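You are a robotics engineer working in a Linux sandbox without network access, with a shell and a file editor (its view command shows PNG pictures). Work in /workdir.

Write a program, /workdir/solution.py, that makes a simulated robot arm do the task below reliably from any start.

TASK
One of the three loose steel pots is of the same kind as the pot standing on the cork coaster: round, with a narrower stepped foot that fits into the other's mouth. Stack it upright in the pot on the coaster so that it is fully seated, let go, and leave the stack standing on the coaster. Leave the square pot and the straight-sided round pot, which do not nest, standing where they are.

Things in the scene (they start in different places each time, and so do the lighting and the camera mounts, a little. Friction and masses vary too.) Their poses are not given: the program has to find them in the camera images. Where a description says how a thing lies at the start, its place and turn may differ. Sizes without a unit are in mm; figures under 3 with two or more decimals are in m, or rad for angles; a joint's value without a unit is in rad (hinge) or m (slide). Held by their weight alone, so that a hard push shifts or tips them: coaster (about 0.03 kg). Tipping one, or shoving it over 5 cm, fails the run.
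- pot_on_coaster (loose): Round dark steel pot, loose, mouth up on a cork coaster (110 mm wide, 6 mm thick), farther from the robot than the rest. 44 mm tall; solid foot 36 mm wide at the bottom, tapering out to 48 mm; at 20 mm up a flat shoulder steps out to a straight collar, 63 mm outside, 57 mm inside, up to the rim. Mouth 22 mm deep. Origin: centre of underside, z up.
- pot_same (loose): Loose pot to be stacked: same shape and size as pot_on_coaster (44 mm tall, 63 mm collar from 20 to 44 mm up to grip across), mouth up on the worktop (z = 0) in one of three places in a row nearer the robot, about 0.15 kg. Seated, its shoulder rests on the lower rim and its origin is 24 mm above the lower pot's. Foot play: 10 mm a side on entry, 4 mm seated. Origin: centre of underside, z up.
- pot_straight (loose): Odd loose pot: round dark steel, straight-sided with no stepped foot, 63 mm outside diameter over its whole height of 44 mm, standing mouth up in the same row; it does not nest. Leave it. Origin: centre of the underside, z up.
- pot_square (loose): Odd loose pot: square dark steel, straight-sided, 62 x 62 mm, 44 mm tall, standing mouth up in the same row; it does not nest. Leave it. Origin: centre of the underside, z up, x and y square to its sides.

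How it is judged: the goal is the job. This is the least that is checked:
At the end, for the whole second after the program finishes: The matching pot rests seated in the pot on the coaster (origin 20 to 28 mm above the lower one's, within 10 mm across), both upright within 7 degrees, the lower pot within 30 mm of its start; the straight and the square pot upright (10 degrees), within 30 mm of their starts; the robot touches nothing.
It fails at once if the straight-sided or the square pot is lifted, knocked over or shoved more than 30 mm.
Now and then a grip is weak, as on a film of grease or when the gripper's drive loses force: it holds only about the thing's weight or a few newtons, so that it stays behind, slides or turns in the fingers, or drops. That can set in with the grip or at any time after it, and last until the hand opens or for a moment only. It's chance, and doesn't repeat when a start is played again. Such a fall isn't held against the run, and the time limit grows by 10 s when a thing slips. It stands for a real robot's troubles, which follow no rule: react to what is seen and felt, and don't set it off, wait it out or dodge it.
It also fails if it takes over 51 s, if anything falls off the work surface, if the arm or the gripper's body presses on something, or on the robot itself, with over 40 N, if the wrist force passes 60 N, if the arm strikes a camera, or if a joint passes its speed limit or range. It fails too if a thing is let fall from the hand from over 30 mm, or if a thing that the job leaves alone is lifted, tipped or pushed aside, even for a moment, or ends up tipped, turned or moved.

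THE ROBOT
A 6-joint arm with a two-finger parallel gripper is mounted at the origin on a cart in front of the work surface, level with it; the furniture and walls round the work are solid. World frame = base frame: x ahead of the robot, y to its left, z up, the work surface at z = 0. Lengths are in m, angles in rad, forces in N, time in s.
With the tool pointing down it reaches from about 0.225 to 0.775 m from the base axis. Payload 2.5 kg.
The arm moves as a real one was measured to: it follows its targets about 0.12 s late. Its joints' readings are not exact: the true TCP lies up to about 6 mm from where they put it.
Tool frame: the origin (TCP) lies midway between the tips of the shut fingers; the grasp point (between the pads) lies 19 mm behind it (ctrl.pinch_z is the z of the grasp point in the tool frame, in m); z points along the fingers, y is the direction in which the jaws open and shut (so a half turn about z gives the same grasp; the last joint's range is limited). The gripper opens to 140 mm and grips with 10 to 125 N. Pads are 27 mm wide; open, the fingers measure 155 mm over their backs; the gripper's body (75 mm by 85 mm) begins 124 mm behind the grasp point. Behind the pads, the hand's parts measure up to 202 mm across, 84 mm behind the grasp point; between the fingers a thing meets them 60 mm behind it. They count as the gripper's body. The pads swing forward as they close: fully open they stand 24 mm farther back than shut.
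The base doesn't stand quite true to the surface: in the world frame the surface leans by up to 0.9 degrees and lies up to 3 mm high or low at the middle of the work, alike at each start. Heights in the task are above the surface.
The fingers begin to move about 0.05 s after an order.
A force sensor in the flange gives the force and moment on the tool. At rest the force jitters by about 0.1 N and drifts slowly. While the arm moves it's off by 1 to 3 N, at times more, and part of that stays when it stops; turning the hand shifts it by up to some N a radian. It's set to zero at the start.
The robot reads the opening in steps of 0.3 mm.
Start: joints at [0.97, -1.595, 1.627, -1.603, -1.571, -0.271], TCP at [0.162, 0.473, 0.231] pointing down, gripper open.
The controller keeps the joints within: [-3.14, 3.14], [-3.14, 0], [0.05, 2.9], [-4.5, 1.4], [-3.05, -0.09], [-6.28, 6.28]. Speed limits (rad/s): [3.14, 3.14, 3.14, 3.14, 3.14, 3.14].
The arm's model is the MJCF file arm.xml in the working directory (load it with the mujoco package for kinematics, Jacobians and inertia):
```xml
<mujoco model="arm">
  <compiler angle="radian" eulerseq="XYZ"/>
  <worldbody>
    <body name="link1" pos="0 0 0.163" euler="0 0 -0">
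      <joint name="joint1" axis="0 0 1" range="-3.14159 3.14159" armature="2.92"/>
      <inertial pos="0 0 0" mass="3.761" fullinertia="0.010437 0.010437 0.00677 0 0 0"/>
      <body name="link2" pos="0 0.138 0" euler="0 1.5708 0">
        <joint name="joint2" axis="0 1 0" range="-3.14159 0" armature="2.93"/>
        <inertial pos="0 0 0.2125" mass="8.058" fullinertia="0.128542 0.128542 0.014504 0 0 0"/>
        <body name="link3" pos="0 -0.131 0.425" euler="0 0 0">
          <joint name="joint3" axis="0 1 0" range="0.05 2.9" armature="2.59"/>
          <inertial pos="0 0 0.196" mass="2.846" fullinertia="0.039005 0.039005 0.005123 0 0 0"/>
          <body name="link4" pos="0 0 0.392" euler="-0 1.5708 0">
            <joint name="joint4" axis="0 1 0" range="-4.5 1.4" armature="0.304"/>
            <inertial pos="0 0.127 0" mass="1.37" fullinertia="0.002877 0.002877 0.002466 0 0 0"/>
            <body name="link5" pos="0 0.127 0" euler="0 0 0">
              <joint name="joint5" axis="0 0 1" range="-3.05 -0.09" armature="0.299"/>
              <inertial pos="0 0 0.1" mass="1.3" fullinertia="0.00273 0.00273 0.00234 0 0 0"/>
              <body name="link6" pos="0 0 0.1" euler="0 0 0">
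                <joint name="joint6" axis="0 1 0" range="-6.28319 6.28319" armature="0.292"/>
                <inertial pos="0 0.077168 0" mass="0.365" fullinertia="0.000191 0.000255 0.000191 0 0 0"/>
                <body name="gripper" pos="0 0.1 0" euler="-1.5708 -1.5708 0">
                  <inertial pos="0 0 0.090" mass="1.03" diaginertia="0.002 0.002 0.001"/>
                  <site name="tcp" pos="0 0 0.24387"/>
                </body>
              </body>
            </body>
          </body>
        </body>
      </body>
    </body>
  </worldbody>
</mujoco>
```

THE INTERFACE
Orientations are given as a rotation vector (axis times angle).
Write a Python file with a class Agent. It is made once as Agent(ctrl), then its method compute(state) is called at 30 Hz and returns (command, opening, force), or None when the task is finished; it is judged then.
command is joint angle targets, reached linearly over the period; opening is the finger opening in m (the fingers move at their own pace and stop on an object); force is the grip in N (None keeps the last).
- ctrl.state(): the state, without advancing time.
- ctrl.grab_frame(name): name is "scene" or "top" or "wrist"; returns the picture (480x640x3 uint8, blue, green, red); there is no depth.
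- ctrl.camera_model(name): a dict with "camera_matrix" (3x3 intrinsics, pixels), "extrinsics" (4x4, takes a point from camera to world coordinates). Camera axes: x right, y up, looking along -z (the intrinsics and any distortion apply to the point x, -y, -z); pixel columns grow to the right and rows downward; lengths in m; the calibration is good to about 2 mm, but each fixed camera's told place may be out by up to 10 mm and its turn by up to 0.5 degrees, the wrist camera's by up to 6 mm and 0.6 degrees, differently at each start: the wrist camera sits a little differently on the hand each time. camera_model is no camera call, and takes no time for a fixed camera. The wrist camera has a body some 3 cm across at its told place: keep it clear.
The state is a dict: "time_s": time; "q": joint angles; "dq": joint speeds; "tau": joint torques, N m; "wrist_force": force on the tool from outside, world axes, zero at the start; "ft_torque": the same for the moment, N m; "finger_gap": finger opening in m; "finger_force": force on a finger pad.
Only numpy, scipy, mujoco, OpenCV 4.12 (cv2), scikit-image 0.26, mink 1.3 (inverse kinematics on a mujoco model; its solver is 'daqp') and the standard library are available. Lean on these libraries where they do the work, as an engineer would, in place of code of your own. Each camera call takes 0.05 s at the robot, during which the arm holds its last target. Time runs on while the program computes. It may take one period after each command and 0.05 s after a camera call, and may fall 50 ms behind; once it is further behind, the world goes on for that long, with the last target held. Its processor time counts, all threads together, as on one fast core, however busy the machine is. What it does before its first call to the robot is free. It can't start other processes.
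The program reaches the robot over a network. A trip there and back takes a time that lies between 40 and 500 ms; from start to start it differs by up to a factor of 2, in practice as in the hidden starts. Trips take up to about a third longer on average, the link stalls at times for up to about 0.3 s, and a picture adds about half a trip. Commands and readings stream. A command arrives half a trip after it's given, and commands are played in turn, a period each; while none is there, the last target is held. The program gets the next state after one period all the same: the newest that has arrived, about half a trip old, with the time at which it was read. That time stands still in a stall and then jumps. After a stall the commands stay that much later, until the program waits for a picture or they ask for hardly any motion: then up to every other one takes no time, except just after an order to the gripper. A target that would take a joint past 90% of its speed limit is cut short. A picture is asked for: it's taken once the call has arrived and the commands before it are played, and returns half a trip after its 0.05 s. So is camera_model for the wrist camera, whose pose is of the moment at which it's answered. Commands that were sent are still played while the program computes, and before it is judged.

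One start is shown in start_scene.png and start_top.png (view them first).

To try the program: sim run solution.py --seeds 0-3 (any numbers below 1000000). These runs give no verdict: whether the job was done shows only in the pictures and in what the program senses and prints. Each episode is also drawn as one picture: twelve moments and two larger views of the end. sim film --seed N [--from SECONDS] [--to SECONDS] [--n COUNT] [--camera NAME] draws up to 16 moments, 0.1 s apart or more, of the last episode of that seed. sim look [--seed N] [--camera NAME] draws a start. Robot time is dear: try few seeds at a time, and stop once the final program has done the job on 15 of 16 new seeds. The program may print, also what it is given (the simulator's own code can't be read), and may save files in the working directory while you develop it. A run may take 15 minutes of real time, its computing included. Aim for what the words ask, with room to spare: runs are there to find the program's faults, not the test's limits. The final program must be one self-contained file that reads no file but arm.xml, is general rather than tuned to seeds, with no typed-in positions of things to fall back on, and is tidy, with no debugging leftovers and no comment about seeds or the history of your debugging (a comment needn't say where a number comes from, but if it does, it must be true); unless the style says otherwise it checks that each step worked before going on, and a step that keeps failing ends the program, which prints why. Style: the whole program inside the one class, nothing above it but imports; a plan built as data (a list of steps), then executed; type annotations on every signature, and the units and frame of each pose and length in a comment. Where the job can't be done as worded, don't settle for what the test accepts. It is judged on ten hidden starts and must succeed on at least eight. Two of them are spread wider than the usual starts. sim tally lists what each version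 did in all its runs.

View /workdir/start_scene.png

View /workdir/start_top.png

```bash
cd /workdir; ls -la; cat arm.xml | head -5; sim --help; sim run --help; sim film --help; sim look --help; nproc
```

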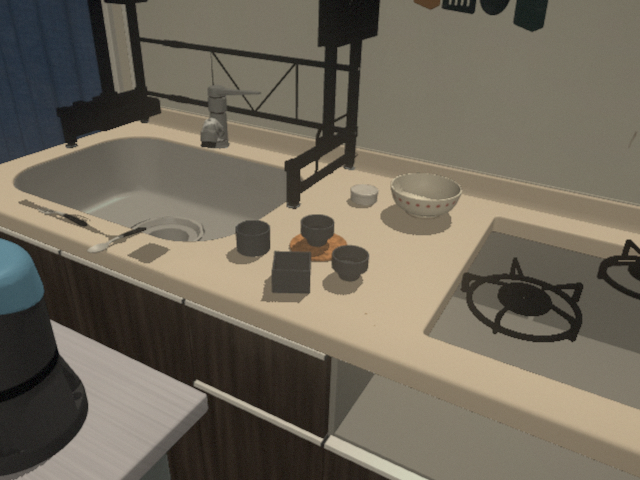

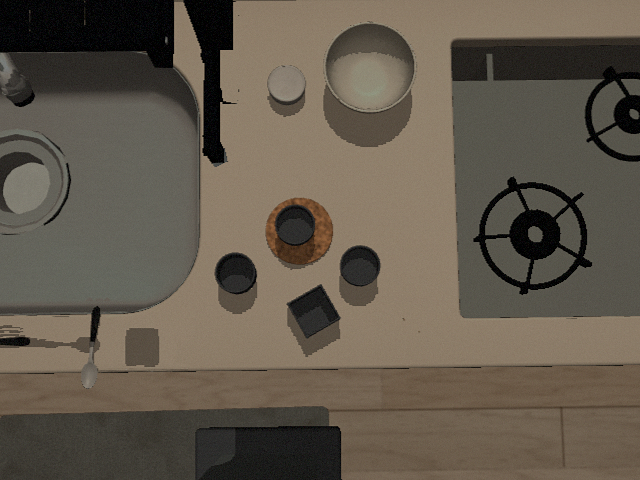

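```text
total 940
drwxr-xr-x  3 agent agent   4096 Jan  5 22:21 .
drwxr-xr-x 23 root  root    4096 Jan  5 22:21 ..
-rw-r--r--  1 agent agent   1910 Jan  1  1970 arm.xml
drwxr-xr-x  2 agent agent   4096 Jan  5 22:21 pics
-rw-r--r--  1 agent agent 450923 Jan  1  1970 start_scene.png
-rw-r--r--  1 agent agent 488718 Jan  1  1970 start_top.png
<mujoco model="arm">
  <compiler angle="radian" eulerseq="XYZ"/>
  <worldbody>
    <body name="link1" pos="0 0 0.163" euler="0 0 -0">
      <joint name="joint1" axis="0 0 1" range="-3.14159 3.14159" armature="2.92"/>
usage: sim [-h] {run,look,film,tally} ...

positional arguments:
  {run,look,film,tally}

options:
  -h, --help            show this help message and exit
usage: sim run [-h] [--seeds SEEDS] [--film] program

positional arguments:
  program

options:
  -h, --help     show this help message and exit
  --seeds SEEDS
  --film
usage: sim film [-h] [--seed SEED] [--from START] [--to STOP] [--n N]
                [--camera CAMERA]

options:
  -h, --help       show this help message and exit
  --seed SEED
  --from START
  --to STOP
  --n N
  --camera CAMERA
usage: sim look [-h] [--seed SEED] [--camera CAMERA]

options:
  -h, --help       show this help message and exit
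  --seed SEED
  --camera CAMERA
4
```

```bash
cd /workdir; for s in 0 1 2 3 4 5; do for c in scene top; do sim look --seed $s --camera $c; done; done; sim look --seed 0 --camera wrist; ls pics; sim tally
```

```text
picture: /workdir/pics/look_1.png
picture: /workdir/pics/look_2.png
picture: /workdir/pics/look_3.png
picture: /workdir/pics/look_4.png
picture: /workdir/pics/look_5.png
picture: /workdir/pics/look_6.png
picture: /workdir/pics/look_7.png
picture: /workdir/pics/look_8.png
picture: /workdir/pics/look_9.png
picture: /workdir/pics/look_10.png
picture: /workdir/pics/look_11.png
picture: /workdir/pics/look_12.png
picture: /workdir/pics/look_13.png
look_1.png
look_10.png
look_11.png
look_12.png
look_13.png
look_2.png
look_3.png
look_4.png
look_5.png
look_6.png
look_7.png
look_8.png
look_9.png
no runs yet
```

```bash
cd /workdir; python -c "
import cv2,numpy as np
im=[cv2.imread(f'pics/look_{i}.png') for i in range(1,14)]
print([i.shape for i in im])
cv2.imwrite('a.png',np.vstack([np.hstack(im[0:6:2]),np.hstack(im[6:12:2])]))
cv2.imwrite('b.png',np.vstack([np.hstack(im[1:6:2]),np.hstack(im[7:12:2])]))
"
```

View /workdir/a.png

View /workdir/b.png

View /workdir/pics/look_13.png

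```text
[(480, 640, 3), (480, 640, 3), (480, 640, 3), (480, 640, 3), (480, 640, 3), (480, 640, 3), (480, 640, 3), (480, 640, 3), (480, 640, 3), (480, 640, 3), (480, 640, 3), (480, 640, 3), (480, 640, 3)]
```

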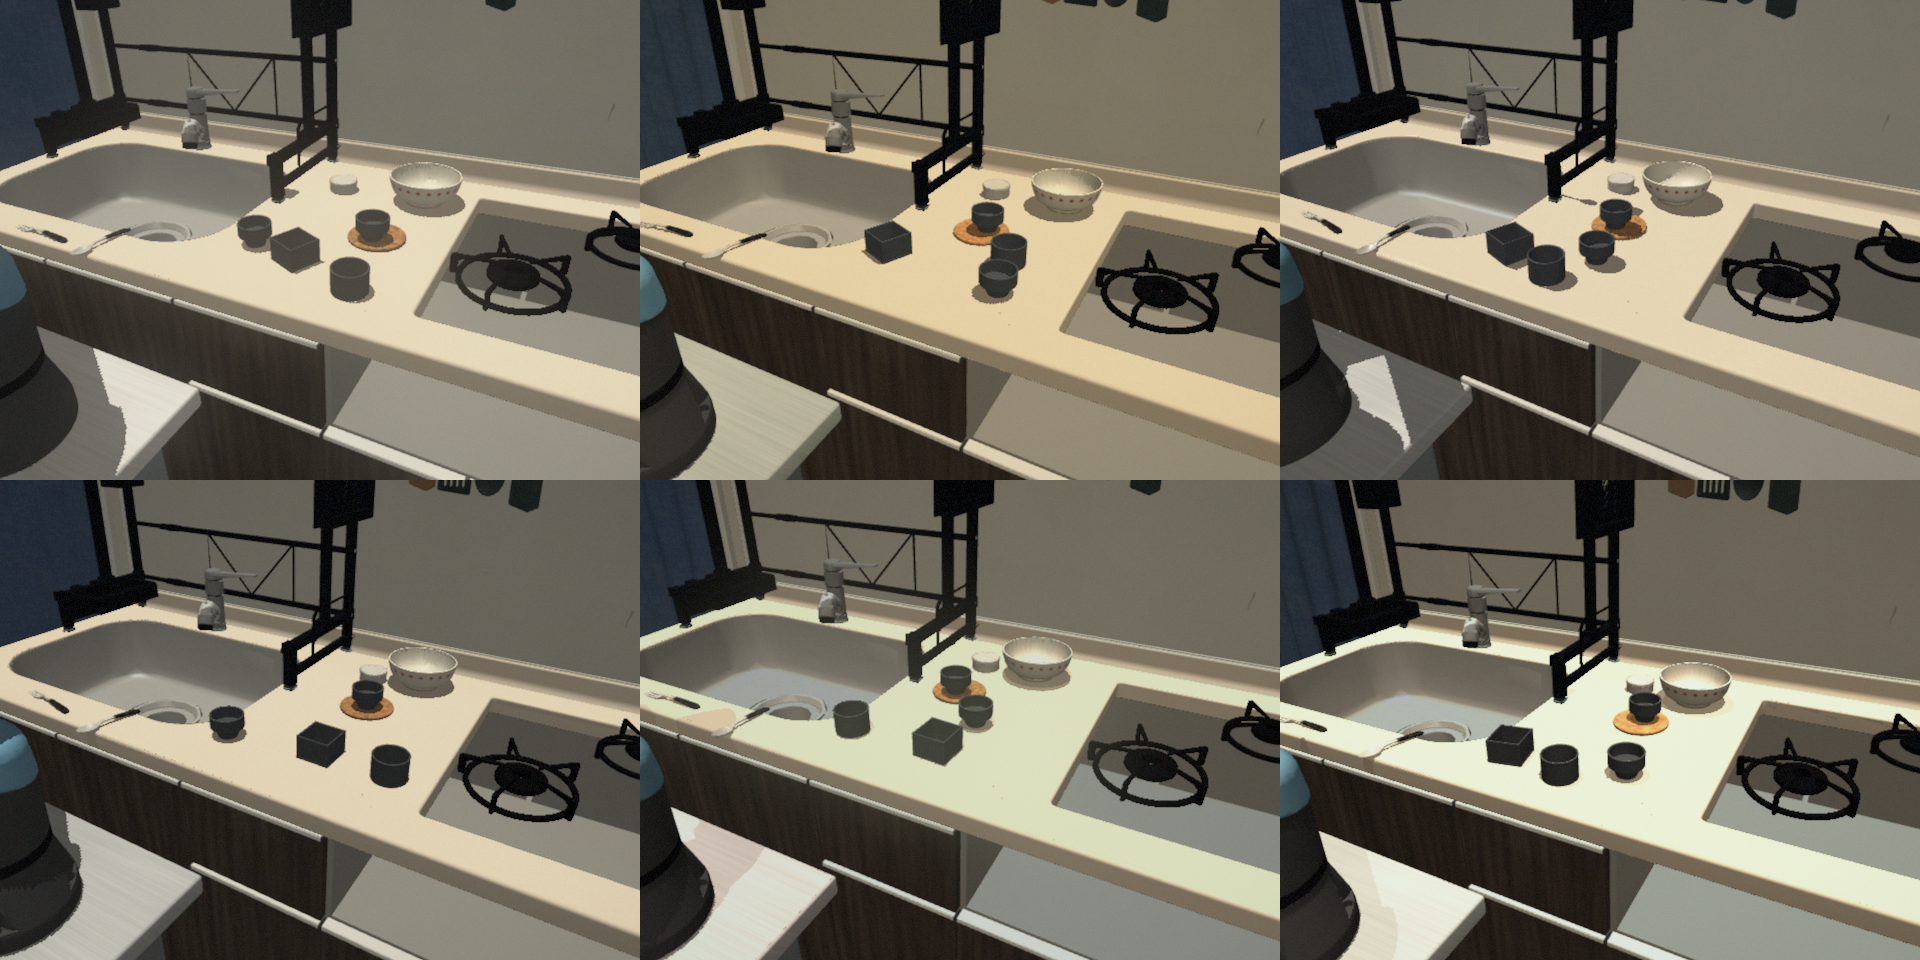

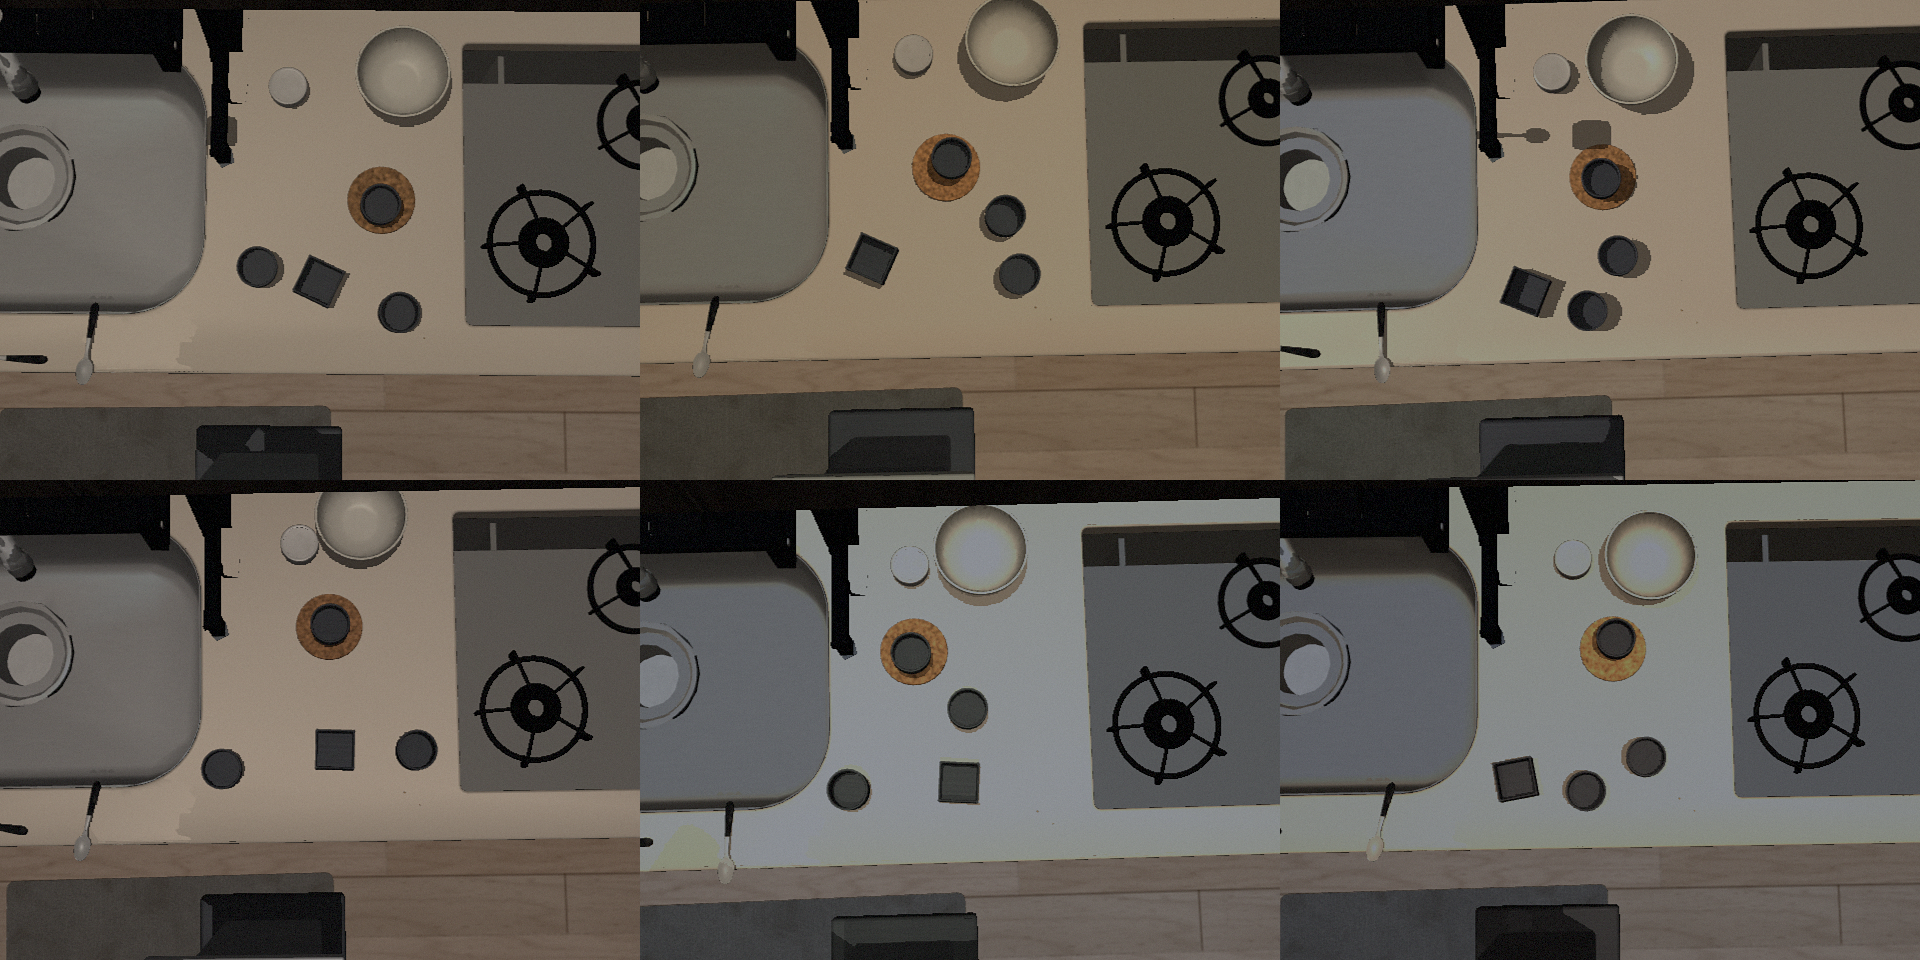

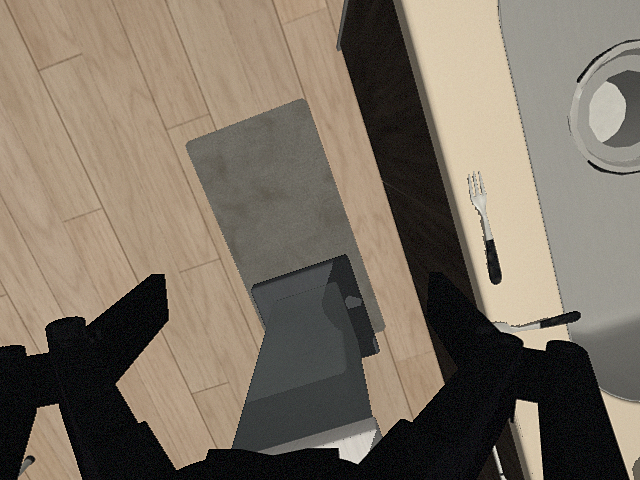

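```bash
cd /workdir; mkdir -p dev; cat > probe0.py <<'E'
import numpy as np, pickle, time, os
class Agent:
    def __init__(s,ctrl): s.c=ctrl
    def compute(s,st):
        np.set_printoptions(precision=4,suppress=True)
        d={'st':st}; print(st, s.c.pinch_z)
        for n in ('scene','top','wrist'):
            d[n]=(s.c.grab_frame(n),s.c.camera_model(n)); print(n,d[n][1], s.c.state()['time_s'])
        k=len([f for f in os.listdir('dev') if f.startswith('p0_')])
        pickle.dump(d,open(f'dev/p0_{time.time_ns()}.pkl','wb'))
        return None
E
sim run probe0.py --seeds 0-1; ls dev
```

```text
seed 0: ran (1.72 s)
  peaks (forces smoothed over 0.04 s; joint_speed as a share of its limit): {'wrist_N': 0.02, 'joint_speed': 0.0}
  printed:
    {'time_s': 0.0, 'q': array([ 0.9697, -1.5945,  1.6272, -1.6035, -1.5708, -0.2713]), 'dq': array([ 0.0014, -0.0011, -0.0041, -0.0005, -0.003 , -0.    ]), 'tau': array([  0.082 , -22.4001, -23.7214,  -2.6558,   0.0159,   0.0024]), 'wrist_force': array([0., 0., 0.]), 'ft_torque': array([-0.    , -0.0006,  0.0004]), 'finger_force': 0.0, 'finger_gap': 0.13992} -0.0188
    scene {'camera_matrix': array([[542.8184,   0.    , 317.9059],
           [  0.    , 542.8184, 235.8785],
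           [  0.    ,   0.    ,   1.    ]]), 'extrinsics': array([[ 0.4472,  0.4344, -0.7818, -0.2382],
           [-0.8942,  0.198 , -0.4015, -0.5345],
           [-0.0196,  0.8787,  0.477 ,  0.4951],
           [ 0.    ,  0.    ,  0.    ,  1.    ]])} 0.0917
    top {'camera_matrix': array([[839.9997,   0.    , 317.766 ],
           [  0.    , 839.9997, 243.5872],
           [  0.    ,   0.    ,   1.    ]]), 'extrinsics': array([[-0.0002,  0.9935, -0.1136,  0.3897],
           [-0.9999,  0.0014,  0.0138, -0.0969],
           [ 0.0139,  0.1135,  0.9934,  1.3455],
           [ 0.    ,  0.    ,  0.    ,  1.    ]])} 0.2167
    wrist {'camera_matrix': array([[392.4725,   0.    , 319.3646],
           [  0.    , 392.4725, 234.384 ],
           [  0.    ,   0.    ,   1.    ]]), 'extrinsics': array([[ 0.9464,  0.3146,  0.074 ,  0.1993],
           [-0.3231,  0.9203,  0.2204,  0.5421],
           [ 0.0012, -0.2325,  0.9726,  0.4542],
           [ 0.    ,  0.    ,  0.    ,  1.    ]])} 0.4
seed 1: ran (1.74 s)
  peaks (forces smoothed over 0.04 s; joint_speed as a share of its limit): {'wrist_N': 0.02, 'joint_speed': 0.0}
  printed:
    {'time_s': 0.0, 'q': array([ 0.9697, -1.5945,  1.6272, -1.6035, -1.5708, -0.2713]), 'dq': array([-0.0008,  0.0005, -0.0037,  0.0007,  0.0033,  0.0028]), 'tau': array([  0.0833, -22.4078, -23.7185,  -2.6549,   0.0224,   0.0055]), 'wrist_force': array([0., 0., 0.]), 'ft_torque': array([0.0074, 0.0049, 0.0028]), 'finger_force': 0.0, 'finger_gap': 0.13992} -0.0188
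    scene {'camera_matrix': array([[542.8184,   0.    , 317.9059],
           [  0.    , 542.8184, 235.8785],
           [  0.    ,   0.    ,   1.    ]]), 'extrinsics': array([[ 0.4609,  0.4158, -0.784 , -0.2203],
           [-0.8874,  0.2229, -0.4035, -0.515 ],
           [ 0.007 ,  0.8817,  0.4718,  0.4937],
           [ 0.    ,  0.    ,  0.    ,  1.    ]])} 0.0917
    top {'camera_matrix': array([[839.9997,   0.    , 317.766 ],
           [  0.    , 839.9997, 243.5872],
           [  0.    ,   0.    ,   1.    ]]), 'extrinsics': array([[-0.0191,  0.9958, -0.0894,  0.3846],
           [-0.9997, -0.0177,  0.0163, -0.1061],
           [ 0.0146,  0.0897,  0.9959,  1.3379],
           [ 0.    ,  0.    ,  0.    ,  1.    ]])} 0.2333
    wrist {'camera_matrix': array([[392.4725,   0.    , 319.3646],
           [  0.    , 392.4725, 234.384 ],
           [  0.    ,   0.    ,   1.    ]]), 'extrinsics': array([[ 0.9464,  0.3146,  0.074 ,  0.1993],
           [-0.3231,  0.9203,  0.2204,  0.5421],
           [ 0.0012, -0.2325,  0.9726,  0.4542],
           [ 0.    ,  0.    ,  0.    ,  1.    ]])} 0.4167
2 run
p0_1799187947062213772.pkl
p0_1799187947082503401.pkl
```

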